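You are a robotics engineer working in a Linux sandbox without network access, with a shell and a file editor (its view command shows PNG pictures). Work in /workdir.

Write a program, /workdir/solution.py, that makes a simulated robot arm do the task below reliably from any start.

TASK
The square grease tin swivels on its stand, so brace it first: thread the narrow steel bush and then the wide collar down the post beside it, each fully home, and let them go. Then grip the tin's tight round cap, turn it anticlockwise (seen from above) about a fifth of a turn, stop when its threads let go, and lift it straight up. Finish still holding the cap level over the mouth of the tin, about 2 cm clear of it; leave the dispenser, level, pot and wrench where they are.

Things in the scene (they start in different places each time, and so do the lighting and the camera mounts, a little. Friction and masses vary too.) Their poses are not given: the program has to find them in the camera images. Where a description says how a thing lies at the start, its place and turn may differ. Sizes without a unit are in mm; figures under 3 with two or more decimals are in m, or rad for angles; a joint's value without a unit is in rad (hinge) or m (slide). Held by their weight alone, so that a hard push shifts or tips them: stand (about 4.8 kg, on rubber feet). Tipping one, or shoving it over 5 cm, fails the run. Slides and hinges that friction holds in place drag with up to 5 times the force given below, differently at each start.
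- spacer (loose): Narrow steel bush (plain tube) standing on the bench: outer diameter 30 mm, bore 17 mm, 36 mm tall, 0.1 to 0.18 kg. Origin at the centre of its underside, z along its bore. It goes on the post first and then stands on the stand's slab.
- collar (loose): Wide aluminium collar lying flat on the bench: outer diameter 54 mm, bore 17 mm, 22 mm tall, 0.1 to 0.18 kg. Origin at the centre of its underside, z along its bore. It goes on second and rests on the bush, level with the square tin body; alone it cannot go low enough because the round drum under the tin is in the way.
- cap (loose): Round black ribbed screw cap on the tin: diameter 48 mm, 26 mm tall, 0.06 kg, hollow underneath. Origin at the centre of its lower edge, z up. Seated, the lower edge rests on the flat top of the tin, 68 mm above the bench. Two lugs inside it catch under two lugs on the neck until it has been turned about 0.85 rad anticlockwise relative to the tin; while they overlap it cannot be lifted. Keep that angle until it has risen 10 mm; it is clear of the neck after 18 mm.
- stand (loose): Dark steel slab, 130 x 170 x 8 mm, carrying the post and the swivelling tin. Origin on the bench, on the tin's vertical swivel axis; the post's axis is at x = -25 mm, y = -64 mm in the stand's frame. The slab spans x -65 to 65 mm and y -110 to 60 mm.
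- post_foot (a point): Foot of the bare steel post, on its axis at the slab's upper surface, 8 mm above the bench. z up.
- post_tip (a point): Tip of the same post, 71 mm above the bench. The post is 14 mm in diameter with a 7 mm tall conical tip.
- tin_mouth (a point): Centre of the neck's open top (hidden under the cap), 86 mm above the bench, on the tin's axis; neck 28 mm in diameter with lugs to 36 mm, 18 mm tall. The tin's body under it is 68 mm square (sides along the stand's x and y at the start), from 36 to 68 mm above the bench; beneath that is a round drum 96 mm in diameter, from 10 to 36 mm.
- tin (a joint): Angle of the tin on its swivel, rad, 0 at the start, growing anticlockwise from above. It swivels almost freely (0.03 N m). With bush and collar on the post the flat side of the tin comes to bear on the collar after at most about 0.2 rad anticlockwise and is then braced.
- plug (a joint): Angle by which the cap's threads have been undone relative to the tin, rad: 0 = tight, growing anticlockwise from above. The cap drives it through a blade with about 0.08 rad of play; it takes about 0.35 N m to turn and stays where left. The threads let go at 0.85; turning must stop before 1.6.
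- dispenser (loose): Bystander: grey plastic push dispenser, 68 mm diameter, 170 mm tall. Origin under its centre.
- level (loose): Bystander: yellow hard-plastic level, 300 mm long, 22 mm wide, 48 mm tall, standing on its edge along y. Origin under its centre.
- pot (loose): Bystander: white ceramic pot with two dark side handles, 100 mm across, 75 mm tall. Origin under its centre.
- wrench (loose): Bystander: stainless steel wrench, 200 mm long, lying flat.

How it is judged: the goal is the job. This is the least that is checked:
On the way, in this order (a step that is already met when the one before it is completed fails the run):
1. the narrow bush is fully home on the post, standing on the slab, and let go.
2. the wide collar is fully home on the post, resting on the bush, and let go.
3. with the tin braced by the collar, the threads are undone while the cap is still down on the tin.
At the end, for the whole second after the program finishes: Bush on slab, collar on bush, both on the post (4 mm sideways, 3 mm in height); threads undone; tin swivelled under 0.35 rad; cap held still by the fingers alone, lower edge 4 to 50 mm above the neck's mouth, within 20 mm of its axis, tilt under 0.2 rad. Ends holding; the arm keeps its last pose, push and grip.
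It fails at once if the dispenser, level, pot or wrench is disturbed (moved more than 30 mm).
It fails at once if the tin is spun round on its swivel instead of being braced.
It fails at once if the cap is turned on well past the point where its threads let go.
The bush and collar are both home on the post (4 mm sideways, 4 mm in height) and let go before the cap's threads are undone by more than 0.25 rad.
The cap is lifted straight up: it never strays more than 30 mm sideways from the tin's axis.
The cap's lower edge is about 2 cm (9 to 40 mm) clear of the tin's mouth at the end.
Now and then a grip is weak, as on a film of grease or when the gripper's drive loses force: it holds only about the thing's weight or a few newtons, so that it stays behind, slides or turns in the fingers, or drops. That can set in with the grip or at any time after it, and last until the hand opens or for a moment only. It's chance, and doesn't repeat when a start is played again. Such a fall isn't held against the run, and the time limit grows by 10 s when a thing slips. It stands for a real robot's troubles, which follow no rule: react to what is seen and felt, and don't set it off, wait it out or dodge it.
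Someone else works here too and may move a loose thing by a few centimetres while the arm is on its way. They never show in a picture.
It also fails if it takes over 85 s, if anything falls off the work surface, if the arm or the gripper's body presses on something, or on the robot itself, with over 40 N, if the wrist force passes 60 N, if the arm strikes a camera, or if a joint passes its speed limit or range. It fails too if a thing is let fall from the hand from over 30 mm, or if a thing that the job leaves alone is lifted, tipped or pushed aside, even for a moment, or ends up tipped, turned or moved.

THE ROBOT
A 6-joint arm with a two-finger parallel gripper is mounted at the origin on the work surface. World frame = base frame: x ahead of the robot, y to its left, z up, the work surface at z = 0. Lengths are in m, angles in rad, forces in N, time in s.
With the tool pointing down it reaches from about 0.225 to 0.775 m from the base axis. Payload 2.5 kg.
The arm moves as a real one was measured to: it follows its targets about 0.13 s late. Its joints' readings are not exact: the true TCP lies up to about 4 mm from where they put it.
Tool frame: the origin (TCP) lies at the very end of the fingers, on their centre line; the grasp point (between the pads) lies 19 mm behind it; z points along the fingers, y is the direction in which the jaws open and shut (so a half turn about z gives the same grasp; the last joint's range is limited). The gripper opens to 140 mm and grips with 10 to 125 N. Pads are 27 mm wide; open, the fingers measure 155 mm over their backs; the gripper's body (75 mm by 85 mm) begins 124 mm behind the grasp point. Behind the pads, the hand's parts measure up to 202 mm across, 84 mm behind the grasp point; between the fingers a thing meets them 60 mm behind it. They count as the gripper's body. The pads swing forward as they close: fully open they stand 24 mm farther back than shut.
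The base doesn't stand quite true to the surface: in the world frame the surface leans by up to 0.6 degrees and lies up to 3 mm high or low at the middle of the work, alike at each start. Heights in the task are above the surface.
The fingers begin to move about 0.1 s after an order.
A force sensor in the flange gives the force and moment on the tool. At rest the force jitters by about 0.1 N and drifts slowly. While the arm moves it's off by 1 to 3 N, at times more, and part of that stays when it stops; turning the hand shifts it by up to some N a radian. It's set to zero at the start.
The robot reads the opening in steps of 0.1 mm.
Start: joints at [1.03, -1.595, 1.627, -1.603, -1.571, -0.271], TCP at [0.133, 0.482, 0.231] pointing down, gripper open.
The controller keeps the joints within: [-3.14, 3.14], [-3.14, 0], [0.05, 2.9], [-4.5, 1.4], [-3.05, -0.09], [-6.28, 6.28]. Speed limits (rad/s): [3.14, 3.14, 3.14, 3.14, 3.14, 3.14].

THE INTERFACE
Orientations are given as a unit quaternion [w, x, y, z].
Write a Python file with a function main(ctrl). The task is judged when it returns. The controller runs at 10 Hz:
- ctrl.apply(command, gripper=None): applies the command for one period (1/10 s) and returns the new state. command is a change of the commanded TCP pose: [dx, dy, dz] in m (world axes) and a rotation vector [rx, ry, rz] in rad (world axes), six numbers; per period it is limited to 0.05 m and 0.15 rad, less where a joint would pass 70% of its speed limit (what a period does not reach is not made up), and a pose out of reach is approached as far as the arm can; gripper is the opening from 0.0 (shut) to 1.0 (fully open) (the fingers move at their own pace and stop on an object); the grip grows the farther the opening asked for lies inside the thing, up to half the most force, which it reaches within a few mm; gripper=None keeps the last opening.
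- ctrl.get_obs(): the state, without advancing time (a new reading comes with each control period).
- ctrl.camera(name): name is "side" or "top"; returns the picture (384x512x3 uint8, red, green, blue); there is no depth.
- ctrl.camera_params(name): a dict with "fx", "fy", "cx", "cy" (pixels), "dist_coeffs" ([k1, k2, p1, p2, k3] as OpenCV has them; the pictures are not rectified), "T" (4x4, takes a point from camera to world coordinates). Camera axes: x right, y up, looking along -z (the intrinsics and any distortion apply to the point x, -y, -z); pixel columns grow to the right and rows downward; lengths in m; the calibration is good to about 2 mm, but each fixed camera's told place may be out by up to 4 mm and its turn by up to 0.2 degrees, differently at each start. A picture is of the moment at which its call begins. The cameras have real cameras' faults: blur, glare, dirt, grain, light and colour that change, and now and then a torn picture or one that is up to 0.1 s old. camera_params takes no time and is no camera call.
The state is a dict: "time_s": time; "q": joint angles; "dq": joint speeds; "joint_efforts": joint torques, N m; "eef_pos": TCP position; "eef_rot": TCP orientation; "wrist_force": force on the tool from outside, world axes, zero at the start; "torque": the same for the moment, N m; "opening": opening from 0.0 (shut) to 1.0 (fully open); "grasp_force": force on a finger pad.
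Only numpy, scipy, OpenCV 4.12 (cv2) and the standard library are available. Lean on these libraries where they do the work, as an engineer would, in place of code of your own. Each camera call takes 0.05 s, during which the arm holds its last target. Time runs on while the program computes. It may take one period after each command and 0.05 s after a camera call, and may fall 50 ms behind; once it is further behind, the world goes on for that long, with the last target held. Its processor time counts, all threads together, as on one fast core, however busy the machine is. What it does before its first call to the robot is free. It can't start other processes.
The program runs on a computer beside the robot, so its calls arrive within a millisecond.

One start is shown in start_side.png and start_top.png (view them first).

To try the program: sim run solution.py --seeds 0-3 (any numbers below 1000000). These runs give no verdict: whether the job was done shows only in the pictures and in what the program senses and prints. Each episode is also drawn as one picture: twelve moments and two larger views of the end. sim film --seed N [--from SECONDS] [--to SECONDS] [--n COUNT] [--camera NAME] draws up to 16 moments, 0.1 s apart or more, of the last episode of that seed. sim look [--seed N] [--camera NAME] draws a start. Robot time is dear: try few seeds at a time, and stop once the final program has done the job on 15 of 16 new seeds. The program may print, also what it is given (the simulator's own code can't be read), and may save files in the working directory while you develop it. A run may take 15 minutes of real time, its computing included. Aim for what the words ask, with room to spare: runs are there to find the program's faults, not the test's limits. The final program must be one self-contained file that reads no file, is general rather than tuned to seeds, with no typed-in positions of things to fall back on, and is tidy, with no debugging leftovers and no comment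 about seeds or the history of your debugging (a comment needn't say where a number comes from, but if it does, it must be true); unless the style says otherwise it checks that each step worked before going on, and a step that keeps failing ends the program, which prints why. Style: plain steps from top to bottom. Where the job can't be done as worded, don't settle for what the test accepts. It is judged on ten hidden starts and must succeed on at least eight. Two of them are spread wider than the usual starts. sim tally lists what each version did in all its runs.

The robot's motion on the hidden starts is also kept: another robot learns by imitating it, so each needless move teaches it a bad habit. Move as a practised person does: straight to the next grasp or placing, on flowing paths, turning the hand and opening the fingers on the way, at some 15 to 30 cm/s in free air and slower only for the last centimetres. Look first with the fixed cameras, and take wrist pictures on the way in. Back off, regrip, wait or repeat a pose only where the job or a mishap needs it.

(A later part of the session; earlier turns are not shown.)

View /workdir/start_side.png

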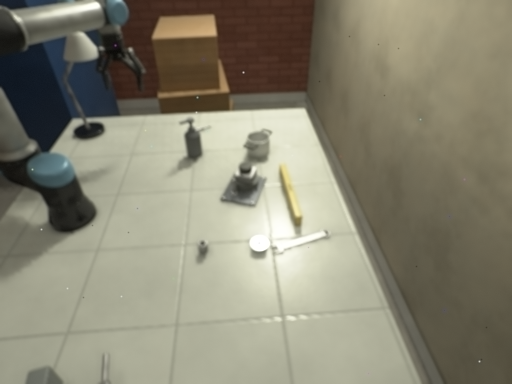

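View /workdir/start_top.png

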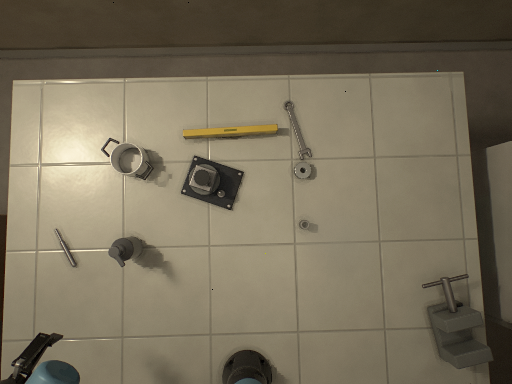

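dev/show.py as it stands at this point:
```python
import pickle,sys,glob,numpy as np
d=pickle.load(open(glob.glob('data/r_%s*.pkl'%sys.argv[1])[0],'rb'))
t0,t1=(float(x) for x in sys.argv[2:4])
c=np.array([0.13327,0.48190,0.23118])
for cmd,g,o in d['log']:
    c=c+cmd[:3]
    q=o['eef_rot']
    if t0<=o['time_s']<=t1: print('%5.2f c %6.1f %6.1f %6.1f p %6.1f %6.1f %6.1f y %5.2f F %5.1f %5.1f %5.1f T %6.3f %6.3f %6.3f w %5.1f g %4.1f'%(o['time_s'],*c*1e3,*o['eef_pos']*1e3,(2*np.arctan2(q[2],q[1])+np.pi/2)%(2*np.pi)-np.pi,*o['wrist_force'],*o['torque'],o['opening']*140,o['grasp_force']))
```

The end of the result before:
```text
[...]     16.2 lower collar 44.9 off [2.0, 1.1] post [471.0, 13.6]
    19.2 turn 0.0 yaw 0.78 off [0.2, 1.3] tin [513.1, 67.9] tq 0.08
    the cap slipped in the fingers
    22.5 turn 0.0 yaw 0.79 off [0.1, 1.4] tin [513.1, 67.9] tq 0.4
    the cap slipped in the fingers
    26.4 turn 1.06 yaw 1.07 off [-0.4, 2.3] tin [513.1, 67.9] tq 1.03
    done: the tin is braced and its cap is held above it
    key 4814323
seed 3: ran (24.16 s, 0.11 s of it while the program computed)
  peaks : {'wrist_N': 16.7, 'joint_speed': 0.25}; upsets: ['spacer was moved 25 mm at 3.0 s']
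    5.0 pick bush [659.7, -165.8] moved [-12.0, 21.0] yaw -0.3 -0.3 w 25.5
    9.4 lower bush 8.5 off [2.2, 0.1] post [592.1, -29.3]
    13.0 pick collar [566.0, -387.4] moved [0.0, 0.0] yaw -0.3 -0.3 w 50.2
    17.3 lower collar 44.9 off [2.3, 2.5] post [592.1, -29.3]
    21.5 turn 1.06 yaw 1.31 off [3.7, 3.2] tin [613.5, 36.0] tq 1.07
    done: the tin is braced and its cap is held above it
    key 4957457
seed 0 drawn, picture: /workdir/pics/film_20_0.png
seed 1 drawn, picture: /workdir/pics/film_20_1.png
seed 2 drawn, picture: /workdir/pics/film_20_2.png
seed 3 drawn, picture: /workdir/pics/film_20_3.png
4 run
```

```bash
cd /workdir; python3 dev/show.py 4814 16 30
```

```bash
cd /workdir; python3 dev/show.py 4719 4.4 11.2; echo; python3 dev/show.py 4719 19.5 30
```

View /workdir/pics/film_20_2.png

```text
16.01 c  472.6   14.7   49.9 p  472.5   14.7   51.2 y -0.64 F  -0.8  -0.7   0.7 T  0.099  0.050 -0.014 w  50.4 g 62.3
16.11 c  472.6   14.7   48.9 p  472.8   14.7   50.8 y -0.64 F  -9.7   2.0  24.3 T  0.906  3.065 -0.018 w  50.4 g 64.2
16.21 c  472.9   14.7   51.1 p  472.9   14.8   50.8 y -0.64 F -10.9   2.0  26.6 T  0.994  3.802 -0.033 w  50.4 g 64.5
16.31 c  472.9   14.7   51.1 p  472.8   14.8   51.1 y -0.64 F  -4.1   0.5   7.3 T  0.430  1.404 -0.029 w  50.4 g 62.9
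16.41 c  472.9   14.7   51.1 p  472.9   14.7   51.1 y -0.64 F  -0.2  -0.9   0.3 T -0.003 -0.010  0.000 w  72.7 g  0.0
16.51 c  472.9   14.7   53.5 p  472.8   14.8   51.4 y -0.64 F   0.2  -1.1  -0.1 T -0.003 -0.013 -0.009 w  76.0 g  0.0
16.61 c  472.9   14.7   60.6 p  472.7   14.7   53.6 y -0.64 F  -0.8  -0.2  -0.8 T -0.008 -0.007 -0.010 w  76.0 g  0.0
16.71 c  472.9   14.7   72.3 p  472.7   14.8   59.6 y -0.64 F  -1.0  -1.2  -1.7 T  0.021 -0.001 -0.004 w  76.0 g  0.0
16.81 c  474.1   16.3   82.6 p  473.0   14.9   69.4 y -0.64 F  -0.5  -1.7  -0.4 T -0.008  0.007 -0.016 w  76.0 g  0.0
16.91 c  479.4   23.0   89.5 p  474.6   16.6   79.3 y -0.64 F  -0.3  -2.9   2.0 T -0.074  0.045 -0.021 w  76.0 g  0.0
17.01 c  488.9   35.0   92.8 p  479.1   22.3   86.8 y -0.64 F   0.4  -1.7  -0.5 T -0.089  0.065 -0.010 w  76.0 g  0.0
17.11 c  500.4   49.7   92.9 p  487.3   32.5   91.3 y -0.64 F  -0.6  -0.6   0.3 T -0.063  0.033 -0.022 w  76.0 g  0.0
17.21 c  509.3   61.1   90.2 p  497.5   45.4   92.3 y -0.64 F  -1.5   0.0  -0.4 T  0.032 -0.036 -0.016 w  76.0 g  0.0
17.31 c  514.3   67.4   84.4 p  506.4   56.9   90.4 y -0.64 F  -0.4  -0.0   1.1 T  0.072 -0.078 -0.021 w  76.0 g  0.0
17.41 c  515.1   68.4   77.8 p  512.1   64.4   85.6 y -0.64 F  -0.1   0.4  -0.1 T  0.108 -0.086 -0.018 w  76.0 g  0.0
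17.51 c  515.1   68.4   75.4 p  514.2   67.4   80.0 y -0.64 F   0.3  -0.9  -0.8 T  0.042 -0.045 -0.018 w  76.0 g  0.0
17.61 c  515.1   68.4   75.4 p  514.8   68.3   76.7 y -0.64 F   0.1  -1.3   0.6 T  0.014 -0.015 -0.010 w  76.0 g  0.0
17.71 c  515.1   68.4   75.4 p  515.0   68.4   75.7 y -0.64 F   0.1  -1.5   0.2 T  0.014 -0.016 -0.030 w  76.0 g  0.0
17.81 c  515.1   68.4   75.4 p  515.1   68.4   75.5 y -0.64 F  -0.8  -0.9   2.2 T  0.189  0.367 -0.034 w  53.7 g  1.0
17.91 c  515.1   68.4   75.4 p  514.6   69.0   75.9 y -0.64 F -11.6   2.1  16.6 T  1.297  4.043 -0.070 w  44.9 g 60.5
18.01 c  514.1   68.7   75.8 p  514.5   68.9   75.9 y -0.64 F  -8.9   1.7  13.1 T  1.148  3.159 -0.078 w  44.8 g 60.7
18.11 c  513.3   69.0   76.2 p  514.2   69.0   75.9 y -0.63 F  -1.1   0.9  -0.1 T  0.449  0.310 -0.037 w  46.4 g 31.8
18.21 c  513.3   69.1   76.2 p  513.5   69.0   76.0 y -0.61 F   0.3  -0.8   0.6 T  0.033  0.026 -0.042 w  48.3 g  2.5
18.31 c  513.3   69.1   76.2 p  513.4   69.0   76.2 y -0.56 F   0.3  -0.2   0.2 T -0.073 -0.129 -0.030 w  48.7 g  2.1
18.41 c  513.3   69.1   76.2 p  513.3   69.0   76.2 y -0.49 F   0.0  -0.6  -0.3 T -0.050 -0.094  0.002 w  48.8 g  2.1
18.51 c  513.3   69.1   76.2 p  513.3   69.1   76.2 y -0.41 F   1.0   0.3  -0.8 T -0.000 -0.026 -0.001 w  48.8 g  0.8
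18.61 c  513.3   69.1   76.2 p  513.3   69.1   76.2 y -0.33 F  -0.2  -0.7  -0.2 T  0.010 -0.007 -0.013 w  47.8 g  1.6
18.71 c  513.3   69.1   76.2 p  513.3   69.1   76.2 y -0.25 F  -0.1   0.1   0.2 T  0.002 -0.005 -0.021 w  47.7 g  2.0
18.81 c  513.3   69.1   76.2 p  513.3   69.1   76.2 y -0.17 F   0.7   0.1   0.5 T -0.008  0.017 -0.011 w  47.7 g  2.1
18.91 c  513.3   69.1   76.2 p  513.3   69.2   76.2 y -0.09 F   0.8   0.3  -0.7 T  0.001  0.010 -0.014 w  47.7 g  2.5
19.01 c  513.3   69.1   76.2 p  513.3   69.1   76.2 y -0.01 F  -0.4   0.0  -1.1 T  0.002  0.025 -0.034 w  48.1 g  2.7
19.11 c  513.3   69.1   76.2 p  513.3   69.1   76.2 y  0.07 F   0.7  -0.2   0.5 T -0.000  0.037 -0.008 w  48.7 g  1.9
19.21 c  513.3   69.1   76.2 p  513.3   69.1   76.2 y  0.14 F   0.1   0.1   0.7 T -0.005  0.045  0.003 w  48.8 g  2.0
19.31 c  513.3   69.1   76.2 p  513.3   69.1   76.2 y  0.16 F   0.6   0.2   0.3 T -0.004  0.025 -0.006 w  48.8 g  1.9
19.41 c  513.3   69.1   76.2 p  513.3   69.1   76.1 y  0.17 F   0.6  -0.0  -0.3 T -0.009 -0.002  0.004 w  71.1 g  0.0
19.51 c  513.3   69.1   78.6 p  513.2   69.2   76.5 y  0.17 F   0.7  -0.0  -0.7 T  0.011  0.001  0.008 w  76.0 g  0.0
19.61 c  513.3   69.1   82.9 p  513.2   69.2   78.4 y  0.15 F   0.0  -0.7  -0.4 T -0.005 -0.014  0.012 w  76.0 g  0.0
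19.71 c  513.3   69.1   85.8 p  513.3   69.1   81.8 y  0.09 F   0.4  -0.9  -0.3 T -0.003  0.005 -0.007 w  76.0 g  0.0
19.81 c  513.3   69.1   88.2 p  513.3   69.2   84.9 y  0.01 F   0.3   0.1  -0.6 T  0.007  0.000 -0.001 w  76.0 g  0.0
19.91 c  513.3   69.1   90.4 p  513.3   69.2   87.4 y -0.07 F  -0.8   0.3  -1.6 T -0.003 -0.004  0.001 w  76.0 g  0.0
20.01 c  513.3   69.1   92.6 p  513.3   69.2   89.8 y -0.16 F  -0.4  -1.9  -0.4 T  0.001  0.012 -0.005 w  76.0 g  0.0
20.11 c  513.3   69.1   92.3 p  513.4   69.2   91.8 y -0.24 F  -0.1  -0.1  -0.4 T -0.005  0.001  0.009 w  76.0 g  0.0
20.21 c  513.3   69.1   89.9 p  513.4   69.1   91.9 y -0.32 F   0.4   0.6  -0.6 T  0.012  0.007  0.001 w  76.0 g  0.0
20.31 c  513.3   69.1   87.3 p  513.3   69.1   90.3 y -0.40 F   0.6  -0.7   0.4 T  0.008 -0.011 -0.004 w  76.0 g  0.0
20.41 c  513.3   69.1   83.8 p  513.4   69.2   87.9 y -0.49 F  -0.3  -1.1  -0.2 T  0.010 -0.012 -0.012 w  76.0 g  0.0
20.51 c  513.3   69.1   77.9 p  513.4   69.2   84.4 y -0.57 F  -1.6  -0.9  -0.3 T  0.011  0.008 -0.024 w  76.0 g  0.0
20.61 c  513.3   69.1   75.4 p  513.3   69.1   79.7 y -0.62 F  -0.1   0.5   0.2 T  0.015 -0.010 -0.010 w  76.0 g  0.0
20.71 c  513.3   69.1   75.4 p  513.2   69.2   76.6 y -0.63 F   0.5  -0.4  -0.4 T  0.016 -0.022 -0.015 w  76.0 g  0.0
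20.81 c  513.3   69.1   75.4 p  513.3   69.2   75.7 y -0.64 F  -0.6  -0.9   0.1 T  0.008 -0.027 -0.000 w  76.0 g  0.0
20.91 c  513.3   69.1   75.4 p  513.3   69.2   75.5 y -0.64 F  -0.6  -1.0   0.3 T -0.002 -0.030 -0.016 w  53.7 g  0.0
21.01 c  513.3   69.1   75.4 p  513.6   69.1   75.9 y -0.64 F  -1.7  -0.8   7.5 T -0.021  0.566 -0.003 w  44.6 g 61.5
21.11 c  513.2   69.1   75.6 p  513.6   69.1   76.0 y -0.64 F  -1.3  -0.6   6.3 T -0.034  0.402 -0.014 w  44.6 g 61.5
21.21 c  513.2   69.1   75.8 p  513.5   69.2   75.9 y -0.63 F  -0.2  -0.4  -0.5 T  0.117 -0.276 -0.129 w  45.9 g 32.7
21.31 c  513.2   69.1   75.8 p  513.3   69.1   75.8 y -0.61 F   0.7  -0.0  -0.6 T -0.161 -0.259 -0.126 w  46.9 g 16.5
21.41 c  513.2   69.1   75.8 p  513.3   69.1   75.8 y -0.56 F   0.7  -1.4  -0.7 T -0.149 -0.207 -0.125 w  47.0 g 16.2
21.51 c  513.2   69.1   75.8 p  513.3   69.1   75.8 y -0.49 F   0.9  -0.7   0.5 T -0.105 -0.196 -0.145 w  47.1 g 16.2
21.61 c  513.2   69.1   75.8 p  513.3   69.1   75.8 y -0.41 F  -0.3  -1.4   0.1 T -0.085 -0.187 -0.112 w  47.3 g 16.2
21.71 c  513.2   69.1   75.8 p  513.3   69.1   75.8 y -0.33 F  -0.2  -1.0   0.8 T -0.079 -0.218 -0.061 w  47.5 g 16.2
21.81 c  513.2   69.1   75.8 p  513.2   69.1   75.8 y -0.25 F   0.5  -1.3  -0.2 T  0.004 -0.065  0.005 w  47.4 g  4.7
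21.91 c  513.2   69.1   75.8 p  513.2   69.1   75.8 y -0.17 F   0.5  -1.1   1.6 T  0.006 -0.030 -0.022 w  47.1 g  9.2
22.01 c  513.2   69.1   75.8 p  513.2   69.1   75.8 y -0.09 F   1.1  -1.3   1.0 T -0.038 -0.013 -0.010 w  46.5 g 16.0
22.11 c  513.2   69.1   75.8 p  513.3   69.2   75.8 y -0.01 F   0.3  -0.2   1.4 T -0.003  0.010 -0.047 w  46.5 g 16.0
22.21 c  513.2   69.1   75.8 p  513.4   69.1   76.0 y  0.07 F  -1.6  -0.2   8.5 T  0.148  0.855 -0.128 w  44.2 g 61.6
22.31 c  513.2   69.1   76.0 p  513.3   69.2   76.1 y  0.14 F  -1.7   1.1   4.6 T  0.255  0.607 -0.325 w  44.2 g 61.4
22.41 c  513.1   69.2   76.1 p  513.3   69.2   76.2 y  0.16 F  -0.2  -0.2   2.9 T  0.252  0.214 -0.397 w  44.2 g 61.5
22.51 c  513.1   69.2   76.2 p  513.2   69.2   76.2 y  0.15 F   0.3  -0.0   0.8 T  0.171 -0.083 -0.295 w  44.2 g 61.6
22.61 c  513.1   69.2   76.2 p  513.1   69.3   76.2 y  0.14 F   0.7  -0.7  -0.2 T  0.155 -0.239 -0.242 w  44.2 g 61.7
22.71 c  513.1   69.2   76.2 p  513.1   69.2   76.2 y  0.13 F  -0.0  -0.2   0.4 T -0.005  0.001  0.006 w  66.6 g  0.0
22.81 c  513.1   69.2   78.9 p  513.0   69.2   76.5 y  0.13 F   0.2   0.1  -0.2 T -0.005 -0.016  0.004 w  75.9 g  0.0
22.91 c  513.1   69.2   83.4 p  513.0   69.2   78.6 y  0.11 F  -0.0  -0.4  -0.4 T -0.001 -0.001  0.001 w  76.0 g  0.0
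23.01 c  513.1   69.2   86.4 p  513.1   69.2   82.2 y  0.04 F  -0.7   0.3  -0.4 T -0.012 -0.025  0.016 w  76.0 g  0.0
23.11 c  513.1   69.2   89.0 p  513.1   69.2   85.4 y -0.04 F  -0.5  -1.0  -0.7 T  0.007 -0.004  0.001 w  76.0 g  0.0
23.21 c  513.1   69.2   91.5 p  513.1   69.2   88.2 y -0.13 F   1.2   0.3  -0.4 T -0.001 -0.001  0.001 w  76.0 g  0.0
23.31 c  513.2   69.2   93.2 p  513.1   69.2   90.7 y -0.22 F   0.0  -0.5  -0.2 T  0.003 -0.003 -0.004 w  76.0 g  0.0
23.41 c  513.2   69.2   90.8 p  513.3   69.2   92.2 y -0.30 F   0.4  -0.3  -0.3 T  0.003 -0.024 -0.013 w  76.0 g  0.0
23.51 c  513.2   69.2   88.0 p  513.3   69.2   91.1 y -0.38 F  -0.5  -0.9   1.0 T -0.004 -0.012 -0.007 w  76.0 g  0.0
23.61 c  513.3   69.2   84.3 p  513.3   69.2   88.6 y -0.47 F   1.2  -0.1   0.4 T  0.009  0.006 -0.008 w  76.0 g  0.0
23.71 c  513.3   69.2   78.1 p  513.3   69.2   84.9 y -0.56 F   0.1  -0.4   0.7 T  0.006 -0.018 -0.018 w  76.0 g  0.0
23.81 c  513.3   69.2   75.4 p  513.3   69.2   80.0 y -0.61 F  -0.5  -1.6   1.1 T  0.006 -0.025 -0.017 w  76.0 g  0.0
23.91 c  513.3   69.2   75.4 p  513.2   69.3   76.7 y -0.63 F  -0.6  -0.4   0.6 T -0.007 -0.014 -0.005 w  76.0 g  0.0
24.01 c  513.3   69.2   75.4 p  513.2   69.3   75.7 y -0.64 F   0.0  -0.2  -0.1 T -0.008 -0.014  0.004 w  76.0 g  0.0
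24.11 c  513.3   69.2   75.4 p  513.2   69.3   75.5 y -0.64 F   0.1   0.0   0.7 T -0.012 -0.014 -0.012 w  53.7 g  0.0
24.21 c  513.3   69.2   75.4 p  513.6   69.3   75.9 y -0.64 F  -0.9   0.0   6.2 T  0.085  0.347  0.025 w  44.1 g 61.7
24.31 c  513.3   69.2   75.5 p  513.6   69.2   75.9 y -0.64 F  -0.7  -0.2   5.4 T  0.086  0.294 -0.000 w  44.1 g 61.7
24.41 c  513.3   69.2   75.6 p  513.5   69.3   75.8 y -0.63 F  -0.2  -0.5   3.9 T  0.097  0.050 -0.023 w  44.1 g 61.6
24.51 c  513.3   69.2   75.7 p  513.5   69.3   75.9 y -0.61 F  -0.3  -0.6   3.0 T  0.189  0.019 -0.090 w  44.1 g 61.5
24.61 c  513.3   69.2   75.7 p  513.4   69.3   75.9 y -0.56 F  -0.0  -0.1   2.7 T  0.294  0.091 -0.313 w  44.1 g 61.5
24.71 c  513.3   69.2   75.7 p  513.4   69.4   75.9 y -0.49 F  -2.4  -0.3   3.1 T  0.492  0.392 -0.669 w  44.1 g 61.6
24.81 c  513.2   69.2   75.8 p  513.3   69.4   76.0 y -0.41 F  -1.8   1.5   3.5 T  0.685  0.480 -1.006 w  44.1 g 61.6
24.91 c  513.2   69.3   75.8 p  513.3   69.5   75.9 y -0.33 F  -1.6   2.5   3.6 T  0.766  0.479 -1.019 w  44.1 g 61.6
25.01 c  513.1   69.5   75.8 p  513.2   69.5   76.0 y -0.25 F  -1.9   3.2   2.4 T  0.738  0.400 -1.004 w  44.1 g 61.5
25.11 c  513.1   69.7   75.9 p  513.2   69.7   76.0 y -0.17 F  -1.3   1.4   1.9 T  0.635  0.238 -0.993 w  44.1 g 61.5
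25.21 c  513.0   69.7   75.9 p  513.1   69.8   76.0 y -0.09 F  -0.7   1.6   1.7 T  0.448  0.202 -0.994 w  44.1 g 61.5
25.31 c  513.0   69.8   75.9 p  513.1   69.8   76.0 y -0.01 F  -0.8   1.5   0.9 T  0.422  0.278 -1.002 w  44.1 g 61.5
25.41 c  513.0   69.8   75.9 p  513.1   69.9   76.0 y  0.07 F  -2.4   2.4   2.7 T  0.424  0.369 -0.988 w  44.1 g 61.6
25.51 c  512.9   70.0   75.9 p  513.0   70.0   76.0 y  0.15 F  -2.1   0.8   4.2 T  0.429  0.458 -1.014 w  44.1 g 61.6
25.61 c  512.9   70.0   75.9 p  513.0   70.0   76.0 y  0.23 F  -2.2   1.3   3.0 T  0.326  0.417 -1.003 w  44.1 g 61.6
25.71 c  512.8   70.1   76.0 p  512.9   70.0   76.0 y  0.31 F  -1.8   0.9   2.8 T  0.304  0.437 -1.001 w  44.1 g 61.5
25.81 c  512.8   70.1   76.0 p  512.8   70.1   76.1 y  0.39 F  -1.8   1.4   2.8 T  0.276  0.510 -0.999 w  44.1 g 61.5
25.91 c  512.8   70.1   76.0 p  512.8   70.1   76.1 y  0.47 F  -1.5   0.1   1.6 T  0.255  0.618 -1.027 w  44.1 g 61.6
26.01 c  512.8   70.1   76.0 p  512.7   70.2   76.1 y  0.54 F  -2.0   1.3   3.2 T  0.240  0.627 -0.995 w  44.1 g 61.6
26.11 c  512.7   70.2   76.0 p  512.7   70.2   76.1 y  0.55 F  -2.2   0.1   2.3 T  0.261  0.614 -0.902 w  44.1 g 61.5
26.21 c  512.7   70.2   76.0 p  512.7   70.2   76.1 y  0.52 F  -2.0   0.7   1.9 T  0.097  0.429 -0.589 w  44.1 g 61.6
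26.31 c  512.7   70.2   76.0 p  512.7   70.2   76.1 y  0.47 F  -2.2  -0.5  -0.0 T -0.028  0.295 -0.393 w  44.1 g 61.6
26.41 c  512.7   70.2   76.0 p  512.7   70.1   76.1 y  0.44 F  -1.1   0.0   1.1 T -0.114  0.183 -0.274 w  44.1 g 61.6
26.51 c  512.7   70.2   76.7 p  512.7   70.1   76.2 y  0.41 F  -0.3  -0.6  -0.4 T -0.217  0.126 -0.212 w  44.1 g 61.7
26.61 c  512.7   70.2   77.5 p  512.5   70.1   76.4 y  0.40 F   1.6  -1.5  -6.2 T -0.296 -0.547 -0.229 w  44.1 g 62.2
26.71 c  512.8   70.2   78.5 p  512.5   70.1   77.1 y  0.40 F   0.9  -1.9  -5.4 T -0.348 -0.385 -0.214 w  44.1 g 62.3
26.81 c  512.8   70.1   80.0 p  512.5   70.1   78.0 y  0.40 F   0.1  -1.7  -4.3 T -0.381 -0.279 -0.174 w  44.1 g 62.3
26.91 c  512.8   70.1   83.6 p  512.5   70.0   79.6 y  0.40 F   0.5  -1.2  -4.6 T -0.382 -0.225 -0.124 w  44.1 g 62.4
27.01 c  512.8   70.1   89.6 p  512.6   70.0   82.9 y  0.40 F  -0.4  -0.4  -3.0 T -0.416  0.033 -0.022 w  44.1 g 62.6
27.11 c  512.8   70.1   98.4 p  512.6   70.0   88.5 y  0.40 F  -0.8  -0.1  -2.3 T -0.347  0.198 -0.002 w  44.1 g 62.7
27.21 c  512.8   70.1  107.2 p  512.8   70.2   96.3 y  0.40 F   1.2   0.7  -1.9 T -0.015 -0.016  0.002 w  44.1 g 62.7
27.31 c  512.8   70.1  113.2 p  512.9   70.1  104.5 y  0.40 F  -0.2   1.1  -0.9 T -0.002 -0.024  0.009 w  44.1 g 62.7
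27.41 c  512.8   70.1  116.0 p  512.9   70.1  111.0 y  0.40 F  -0.5  -0.4   0.1 T  0.003 -0.030 -0.017 w  44.1 g 62.7
27.51 c  512.8   70.1  116.0 p  512.9   70.2  114.6 y  0.40 F  -0.1   0.7  -0.2 T -0.004 -0.010  0.004 w  44.1 g 62.7
27.61 c  512.8   70.1  116.0 p  512.8   70.2  115.7 y  0.40 F  -0.1  -0.0  -1.0 T  0.010  0.009  0.001 w  44.1 g 62.7
27.71 c  512.8   70.1  116.0 p  512.8   70.1  116.0 y  0.40 F   0.5   0.6  -0.8 T -0.002 -0.000  0.000 w  44.1 g 62.7
```

```text
 4.42 c  545.5 -269.6   17.1 p  545.4 -269.6   29.2 y -0.04 F   1.0   0.1  -0.3 T -0.008 -0.017 -0.016 w  58.0 g  0.0
 4.52 c  545.5 -269.6   13.4 p  545.4 -269.5   20.2 y -0.04 F   1.4   1.3  -0.1 T  0.010 -0.012 -0.003 w  58.0 g  0.0
 4.67 c  545.5 -269.6   13.4 p  545.4 -269.5   14.3 y -0.04 F   0.8   0.8   0.1 T  0.003 -0.031  0.004 w  58.0 g  0.0
 4.77 c  545.5 -269.6   13.4 p  545.6 -269.6   13.7 y -0.04 F  -0.3   2.3   0.7 T  0.136  0.146 -0.012 w  35.7 g  0.0
 4.87 c  545.5 -269.5   13.4 p  545.8 -269.8   14.0 y -0.04 F   0.5   1.5   6.9 T  0.119  0.275 -0.015 w  26.8 g 61.6
 4.97 c  545.5 -269.5   13.6 p  545.8 -269.8   14.0 y -0.04 F   0.5   1.1   6.1 T  0.029  0.169 -0.026 w  26.8 g 61.6
 5.07 c  545.5 -269.5   16.3 p  545.6 -269.6   14.2 y -0.04 F   0.7   0.9  -1.1 T  0.021 -0.013 -0.005 w  26.7 g 61.1
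 5.17 c  545.5 -269.5   24.0 p  545.3 -269.3   16.2 y -0.04 F   0.8   1.5  -1.6 T  0.032 -0.021 -0.003 w  26.7 g 61.1
 5.27 c  545.5 -269.5   37.0 p  545.3 -269.3   22.8 y -0.04 F   1.1   1.5  -3.8 T  0.015 -0.011 -0.024 w  26.7 g 61.1
 5.37 c  545.5 -269.5   55.2 p  545.3 -269.4   34.4 y -0.04 F   0.5   1.0  -2.7 T  0.029 -0.009 -0.025 w  26.7 g 61.1
 5.47 c  545.9 -268.2   74.4 p  545.5 -269.3   50.7 y -0.04 F   0.7   0.9  -2.5 T -0.020 -0.034 -0.002 w  26.7 g 61.1
 5.57 c  548.1 -260.2   90.4 p  546.2 -267.7   68.8 y -0.04 F   3.1   0.8  -0.8 T -0.133 -0.001 -0.012 w  26.7 g 61.1
 5.67 c  552.5 -244.0  104.2 p  548.1 -260.9   85.4 y -0.04 F   1.0  -1.3  -2.0 T -0.185  0.024 -0.019 w  26.7 g 61.1
 5.77 c  558.8 -220.7  114.8 p  552.0 -246.8   99.6 y -0.04 F   0.3  -0.1  -1.8 T -0.195  0.033 -0.006 w  26.7 g 61.1
 5.87 c  565.7 -195.2  121.5 p  557.8 -226.1  111.0 y -0.04 F   0.9   0.2  -1.5 T -0.082  0.006  0.018 w  26.7 g 61.1
 5.97 c  572.8 -169.2  125.8 p  564.4 -201.9  118.9 y -0.04 F  -1.2   0.0  -1.8 T -0.011 -0.000  0.011 w  26.7 g 61.1
 6.07 c  579.9 -143.0  128.3 p  571.3 -176.2  124.0 y -0.04 F   1.8  -0.6   0.4 T  0.001 -0.023 -0.021 w  26.7 g 61.1
 6.17 c  587.0 -116.7  129.6 p  578.4 -150.2  127.1 y -0.04 F   1.3  -0.3  -1.1 T  0.015 -0.033 -0.002 w  26.7 g 61.1
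 6.27 c  594.2  -90.4  130.0 p  585.5 -124.0  128.9 y -0.04 F   0.3   0.7  -0.5 T  0.011 -0.020  0.001 w  26.7 g 61.1
 6.37 c  601.3  -64.2  129.9 p  592.6  -97.8  129.6 y -0.04 F   0.4   0.8  -3.1 T  0.008 -0.014 -0.021 w  26.7 g 61.1
 6.47 c  608.5  -37.9  129.2 p  599.7  -71.5  129.7 y -0.04 F   1.0   0.2  -2.6 T  0.005 -0.022 -0.014 w  26.7 g 61.1
 6.57 c  615.6  -11.7  127.8 p  606.8  -45.2  129.1 y -0.04 F   0.1   1.2  -1.3 T  0.025 -0.016 -0.015 w  26.7 g 61.1
 6.67 c  622.7   14.5  125.2 p  614.0  -19.1  127.8 y -0.04 F  -0.1  -0.3  -0.3 T  0.030 -0.026 -0.013 w  26.7 g 61.1
 6.77 c  629.2   38.4  121.1 p  621.0    6.9  125.5 y -0.04 F   0.7   0.5  -0.5 T  0.062 -0.046 -0.012 w  26.7 g 61.1
 6.87 c  634.2   56.8  115.3 p  627.4   30.8  121.7 y -0.04 F   2.1   2.5  -1.4 T  0.144 -0.060 -0.014 w  26.7 g 61.1
 6.97 c  637.5   68.8  107.5 p  632.7   50.4  116.4 y -0.04 F   0.1   2.3  -0.4 T  0.178 -0.069 -0.025 w  26.7 g 61.1
 7.07 c  638.5   72.6   99.0 p  636.2   63.8  109.3 y -0.04 F   1.2   0.6  -0.8 T  0.212 -0.068 -0.008 w  26.7 g 61.1
 7.17 c  638.5   72.7   94.4 p  637.7   70.3  101.6 y -0.04 F   0.5   2.7  -2.6 T  0.132 -0.056 -0.014 w  26.7 g 61.1
 7.27 c  638.5   72.7   92.4 p  638.1   72.2   96.1 y -0.04 F   0.7   0.3  -1.7 T  0.045 -0.022  0.002 w  26.7 g 61.1
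 7.37 c  638.5   72.7   90.4 p  638.3   72.6   93.1 y -0.04 F   0.5   0.4  -0.3 T  0.037 -0.024 -0.030 w  26.7 g 61.1
 7.47 c  638.5   72.7   88.4 p  638.3   72.7   90.8 y -0.04 F   0.4   0.8  -0.9 T  0.027 -0.014 -0.005 w  26.7 g 61.1
 7.57 c  638.5   72.7   86.4 p  638.4   72.7   88.9 y -0.04 F   0.2   1.0  -1.0 T  0.040 -0.029  0.005 w  26.7 g 61.1
 7.67 c  638.5   72.7   84.4 p  638.8   72.6   87.6 y -0.04 F  -1.9   0.1  13.6 T -0.137  1.019 -0.027 w  26.7 g 62.4
 7.77 c  638.8   72.5   87.9 p  639.2   72.5   87.1 y -0.04 F  -1.6   0.9  15.1 T -0.054  0.908 -0.028 w  26.7 g 62.5
 7.87 c  638.8   72.5   89.6 p  639.0   72.6   88.0 y -0.04 F   1.1   1.2   2.7 T  0.096 -0.042 -0.026 w  26.7 g 61.5
 7.97 c  640.5   72.5   93.1 p  638.9   72.6   89.4 y -0.04 F   1.8   0.4  -1.5 T  0.016  0.009 -0.025 w  26.7 g 61.1
 8.07 c  645.1   72.4   93.1 p  640.5   72.6   91.8 y -0.04 F  -0.5   2.2  -1.1 T  0.024  0.045 -0.007 w  26.7 g 61.1
 8.17 c  646.5   72.3   90.6 p  643.7   72.4   92.5 y -0.04 F   1.5   1.1  -1.1 T  0.012 -0.065 -0.005 w  26.7 g 61.1
 8.27 c  646.5   72.3   88.6 p  645.6   72.4   90.9 y -0.04 F  -0.1   1.2  -1.6 T  0.026 -0.043  0.020 w  26.7 g 61.1
 8.37 c  646.5   72.3   86.6 p  646.2   72.4   88.9 y -0.04 F   0.0   0.5  -0.5 T  0.042 -0.028 -0.000 w  26.7 g 61.1
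 8.47 c  646.5   72.3   84.6 p  646.3   72.4   87.0 y -0.04 F   0.4   1.1  -1.3 T  0.024 -0.014  0.006 w  26.7 g 61.1
 8.57 c  646.5   72.3   82.6 p  646.4   72.4   85.0 y -0.04 F   0.5   1.0  -1.2 T  0.031 -0.022  0.003 w  26.7 g 61.1
 8.67 c  646.5   72.3   80.6 p  646.3   72.5   83.0 y -0.04 F  -0.2   2.6   0.4 T  0.556  0.161 -0.016 w  26.7 g 61.2
 8.77 c  646.5   72.3   78.6 p  646.5   72.9   81.2 y -0.04 F   0.3   5.3   2.5 T  1.444  0.391 -0.010 w  26.7 g 61.4
 8.87 c  646.5   72.6   76.8 p  646.3   73.2   79.1 y -0.04 F  -0.9   5.7   0.8 T  1.775  0.367 -0.005 w  26.7 g 61.2
 8.97 c  646.5   72.9   72.6 p  646.3   73.4   76.9 y -0.04 F  -1.0   5.4  -0.2 T  1.657  0.480 -0.040 w  26.7 g 61.2
 9.07 c  646.4   73.2   68.3 p  646.3   73.6   73.4 y -0.04 F   0.1   4.9   0.0 T  1.471  0.450 -0.030 w  26.7 g 61.2
 9.17 c  646.4   73.4   63.7 p  646.2   73.8   69.3 y -0.04 F  -0.2   4.2   0.1 T  1.287  0.378 -0.015 w  26.7 g 61.3
 9.27 c  646.4   73.6   58.7 p  646.2   74.0   64.7 y -0.04 F  -0.5   4.9  -1.1 T  1.101  0.377 -0.005 w  26.7 g 61.2
 9.37 c  646.4   73.8   54.1 p  646.1   74.1   59.9 y -0.04 F  -0.3   3.1  -0.3 T  0.982  0.362 -0.002 w  26.7 g 61.2
 9.47 c  646.4   73.8   49.1 p  646.2   74.2   55.1 y -0.04 F   0.2   3.5  -0.9 T  0.848  0.330 -0.021 w  26.7 g 61.2
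 9.57 c  646.4   73.9   44.1 p  646.2   74.2   50.3 y -0.04 F   0.2   3.6   0.0 T  0.809  0.306 -0.020 w  26.7 g 61.2
 9.67 c  646.4   74.0   42.1 p  646.2   74.3   45.7 y -0.04 F   1.2   2.8  -1.0 T  0.697  0.133 -0.023 w  26.7 g 61.2
 9.77 c  646.5   74.1   40.1 p  646.2   74.4   42.7 y -0.04 F  -0.2   2.9   0.2 T  0.636  0.155 -0.009 w  26.7 g 61.2
 9.87 c  646.5   74.1   38.1 p  646.2   74.4   40.5 y -0.04 F   0.0   2.3  -1.0 T  0.579  0.199 -0.004 w  26.7 g 61.2
 9.97 c  646.5   74.1   36.1 p  646.2   74.4   38.5 y -0.04 F  -0.3   2.2  -1.9 T  0.553  0.218 -0.012 w  26.7 g 61.2
10.07 c  646.5   74.1   34.1 p  646.3   74.4   36.5 y -0.04 F   0.8   2.6  -0.8 T  0.578  0.212 -0.025 w  26.7 g 61.2
10.17 c  646.5   74.1   32.1 p  646.2   74.4   34.4 y -0.04 F   0.7   2.7   0.3 T  0.625  0.204 -0.039 w  26.7 g 61.2
10.27 c  646.5   74.1   30.1 p  646.3   74.5   32.5 y -0.04 F   0.8   2.1  -0.5 T  0.590  0.197 -0.030 w  26.7 g 61.2
10.37 c  646.5   74.1   28.1 p  646.3   74.5   30.5 y -0.04 F   0.7   2.4  -0.4 T  0.603  0.188 -0.007 w  26.7 g 61.2
10.47 c  646.5   74.1   26.1 p  646.3   74.5   28.5 y -0.04 F   0.9   3.1  -0.3 T  0.631  0.187 -0.024 w  26.7 g 61.2
10.57 c  646.5   74.2   25.1 p  646.3   74.5   26.6 y -0.04 F   0.4   3.3  -1.3 T  0.619  0.156 -0.005 w  26.7 g 61.2
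10.67 c  646.5   74.3   24.1 p  646.3   74.5   25.4 y -0.04 F  -2.3   3.0   6.8 T  0.589  1.108 -0.035 w  26.7 g 61.8
10.77 c  646.3   74.4   25.7 p  646.5   74.5   25.3 y -0.04 F  -2.7   2.5   8.9 T  0.523  1.409 -0.045 w  26.7 g 62.1
10.87 c  646.3   74.4   25.7 p  646.4   74.6   25.5 y -0.04 F   1.4   2.2  -0.2 T  0.395 -0.019 -0.015 w  26.7 g 61.3
10.97 c  646.3   74.4   25.7 p  646.4   74.5   25.6 y -0.04 F   1.4   1.1   0.2 T  0.003 -0.016 -0.013 w  49.0 g  0.0
11.07 c  646.3   74.4   28.3 p  646.3   74.5   26.0 y -0.04 F   1.3   1.2  -0.2 T  0.003 -0.025 -0.027 w  52.0 g  0.0
11.17 c  646.3   74.4   36.1 p  646.2   74.5   28.3 y -0.04 F   1.1   0.6  -0.3 T  0.009 -0.008 -0.020 w  74.3 g  0.0

19.57 c  646.9  133.3   90.8 p  647.2  113.8   92.9 y -0.04 F   1.0   0.7  -0.2 T  0.033 -0.029 -0.000 w  76.0 g  0.0
19.67 c  647.0  141.1   85.0 p  647.1  128.3   90.9 y -0.04 F  -0.8   0.9   0.6 T  0.111 -0.006 -0.012 w  76.0 g  0.0
19.77 c  647.0  142.5   78.4 p  647.1  137.6   86.2 y -0.04 F   1.7   0.6  -0.0 T  0.112 -0.005 -0.026 w  76.0 g  0.0
19.87 c  647.0  142.5   76.0 p  646.9  141.3   80.6 y -0.04 F   1.4   0.6  -0.6 T  0.056 -0.011 -0.011 w  76.0 g  0.0
19.97 c  647.0  142.5   76.0 p  646.8  142.3   77.3 y -0.04 F   1.1   1.2   0.3 T  0.034 -0.014 -0.016 w  76.0 g  0.0
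20.07 c  647.0  142.5   76.0 p  646.9  142.4   76.3 y -0.04 F   0.2   0.6   0.2 T  0.000 -0.033 -0.009 w  76.0 g  0.0
20.17 c  647.0  142.5   76.0 p  646.9  142.5   76.1 y -0.04 F   0.8   1.0   0.2 T -0.018 -0.515  0.001 w  53.7 g  1.2
20.27 c  647.0  142.5   76.0 p  647.8  142.5   76.8 y -0.04 F   5.1   1.3   3.2 T  0.164 -1.616  0.032 w  44.7 g 61.9
20.37 c  647.2  142.5   76.1 p  647.9  142.5   76.8 y -0.04 F   4.7   1.0   3.4 T  0.158 -1.474  0.036 w  44.7 g 61.9
20.47 c  647.4  142.5   76.1 p  647.9  142.5   76.8 y -0.04 F   3.7   1.0   3.8 T  0.219 -0.980 -0.032 w  44.7 g 62.0
20.57 c  647.5  142.4   76.2 p  647.9  142.5   76.8 y -0.01 F   2.7   0.1   4.9 T -0.063 -0.593 -0.054 w  44.7 g 62.0
20.67 c  647.6  142.4   76.3 p  648.1  142.2   76.8 y  0.04 F   2.1  -1.0   4.8 T -0.591 -0.527 -0.061 w  44.7 g 61.9
20.77 c  647.6  142.3   76.4 p  648.0  142.0   76.8 y  0.11 F   0.6  -1.4   4.6 T -0.794 -0.045 -0.079 w  44.7 g 62.0
20.87 c  647.6  142.2   76.4 p  647.8  141.9   76.8 y  0.19 F  -0.8  -2.0   4.1 T -0.956  0.497 -0.105 w  44.7 g 62.1
20.97 c  647.5  142.0   76.5 p  647.7  141.8   76.8 y  0.27 F  -1.0  -1.2   5.2 T -0.910  0.712 -0.335 w  44.7 g 62.1
21.07 c  647.4  141.9   76.6 p  647.5  141.7   76.9 y  0.35 F  -1.7  -0.8   5.5 T -0.744  0.925 -0.775 w  44.7 g 62.2
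21.17 c  647.2  141.8   76.7 p  647.3  141.6   76.9 y  0.43 F  -1.4   0.1   3.7 T -0.726  1.116 -1.132 w  44.7 g 62.2
21.27 c  647.1  141.7   76.8 p  647.1  141.4   77.0 y  0.51 F  -2.6   1.6   3.6 T -0.850  1.253 -1.124 w  44.7 g 62.2
21.37 c  646.9  141.7   76.8 p  646.9  141.2   77.0 y  0.59 F  -2.9  -0.8   4.5 T -1.080  1.402 -1.133 w  44.7 g 62.3
21.47 c  646.6  141.6   76.9 p  646.8  141.2   77.0 y  0.67 F  -2.0   0.7   3.9 T -0.936  1.075 -1.110 w  44.7 g 62.2
21.57 c  646.4  141.6   77.0 p  646.6  141.1   77.1 y  0.75 F  -1.1  -0.3   3.1 T -1.092  0.933 -1.140 w  44.7 g 62.2
21.67 c  646.4  141.5   77.0 p  646.4  141.0   77.1 y  0.83 F  -1.5   0.1   3.3 T -1.354  0.959 -1.132 w  44.7 g 62.1
21.77 c  646.2  141.5   77.1 p  646.2  140.8   77.1 y  0.91 F  -0.8  -0.7   3.1 T -1.633  1.076 -1.166 w  44.7 g 62.2
21.87 c  646.2  141.4   77.1 p  646.1  140.5   77.1 y  0.99 F  -2.6  -1.9   3.1 T -1.930  1.165 -1.169 w  44.7 g 62.2
21.97 c  645.9  141.2   77.1 p  645.9  140.3   77.1 y  1.07 F  -3.1  -1.8   1.3 T -2.202  1.192 -1.165 w  44.7 g 62.2
22.07 c  645.6  141.0   77.1 p  645.8  140.0   77.1 y  1.15 F   0.2  -1.6   1.9 T -2.322  0.963 -1.185 w  44.7 g 62.2
22.17 c  645.6  140.8   77.1 p  645.6  139.8   77.2 y  1.23 F  -0.6  -1.0   1.0 T -2.502  0.691 -1.190 w  44.7 g 62.1
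22.27 c  645.5  140.7   77.1 p  645.5  139.5   77.2 y  1.31 F   0.1  -2.1   1.0 T -2.711  0.639 -1.184 w  44.7 g 62.2
22.37 c  645.4  140.5   77.1 p  645.5  139.3   77.1 y  1.37 F  -1.5  -2.2   1.4 T -2.843  0.590 -1.187 w  44.7 g 62.2
22.47 c  645.3  140.3   77.1 p  645.4  139.2   77.1 y  1.39 F  -0.9  -1.5   1.2 T -2.516  0.483 -1.059 w  44.7 g 62.1
22.57 c  645.1  140.1   77.1 p  645.4  139.2   77.2 y  1.35 F   0.6   1.5   2.1 T -1.647  0.206 -0.755 w  44.7 g 62.1
22.67 c  645.1  140.1   77.2 p  645.4  139.5   77.3 y  1.29 F   1.6   1.5   1.8 T -1.157 -0.081 -0.528 w  44.7 g 62.1
22.77 c  645.1  140.1   77.2 p  645.3  139.6   77.3 y  1.25 F   3.0   3.0   0.3 T -0.807 -0.444 -0.386 w  44.7 g 61.9
22.87 c  645.2  140.2   77.2 p  645.4  139.7   77.2 y  1.21 F   3.6   3.9  -0.1 T -0.682 -0.532 -0.271 w  44.7 g 61.9
22.97 c  645.4  140.4   77.9 p  645.4  139.9   77.3 y  1.19 F   3.2   4.7  -1.3 T -0.507 -0.623 -0.214 w  44.7 g 61.9
23.07 c  645.5  140.6   78.7 p  645.4  140.1   77.5 y  1.18 F   2.9   4.9  -3.8 T -0.532 -0.707 -0.210 w  44.7 g 62.1
23.17 c  645.6  140.8   79.7 p  645.4  140.3   78.2 y  1.18 F   2.8   3.9  -3.9 T -0.511 -0.492 -0.191 w  44.7 g 62.1
23.27 c  645.7  141.0   81.2 p  645.5  140.5   79.1 y  1.18 F   2.6   4.4  -3.9 T -0.410 -0.319 -0.189 w  44.7 g 62.2
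23.37 c  645.8  141.2   84.8 p  645.5  140.7   80.7 y  1.18 F   1.8   3.4  -3.8 T -0.486 -0.255 -0.149 w  44.7 g 62.2
23.47 c  645.8  141.2   90.8 p  645.6  140.8   84.0 y  1.18 F   1.6   3.3  -2.2 T -0.713 -0.003 -0.114 w  44.7 g 62.3
23.57 c  645.8  141.2   99.6 p  645.6  140.8   89.5 y  1.18 F   0.4   3.5  -2.3 T -0.733 -0.000 -0.105 w  44.7 g 62.3
23.67 c  645.8  141.2  108.4 p  645.8  141.2   97.3 y  1.18 F   0.6   5.1  -0.8 T  0.048 -0.028 -0.087 w  44.7 g 62.4
23.77 c  645.8  141.2  114.4 p  645.8  141.3  105.6 y  1.18 F   1.5   5.1  -0.9 T  0.024 -0.035 -0.083 w  44.7 g 62.4
23.87 c  645.8  141.2  117.2 p  645.9  141.2  112.1 y  1.18 F   0.9   5.6  -1.1 T  0.022 -0.023 -0.072 w  44.7 g 62.4
23.97 c  645.8  141.2  117.2 p  645.9  141.2  115.8 y  1.18 F   1.9   6.4  -0.5 T  0.022 -0.014 -0.096 w  44.7 g 62.4
24.07 c  645.8  141.2  117.2 p  645.9  141.2  116.8 y  1.18 F   1.0   5.4  -1.6 T  0.024 -0.020 -0.068 w  44.7 g 62.4
24.17 c  645.8  141.2  117.2 p  645.8  141.3  117.0 y  1.18 F   0.8   5.5  -1.3 T  0.032 -0.018 -0.069 w  44.7 g 62.4
```

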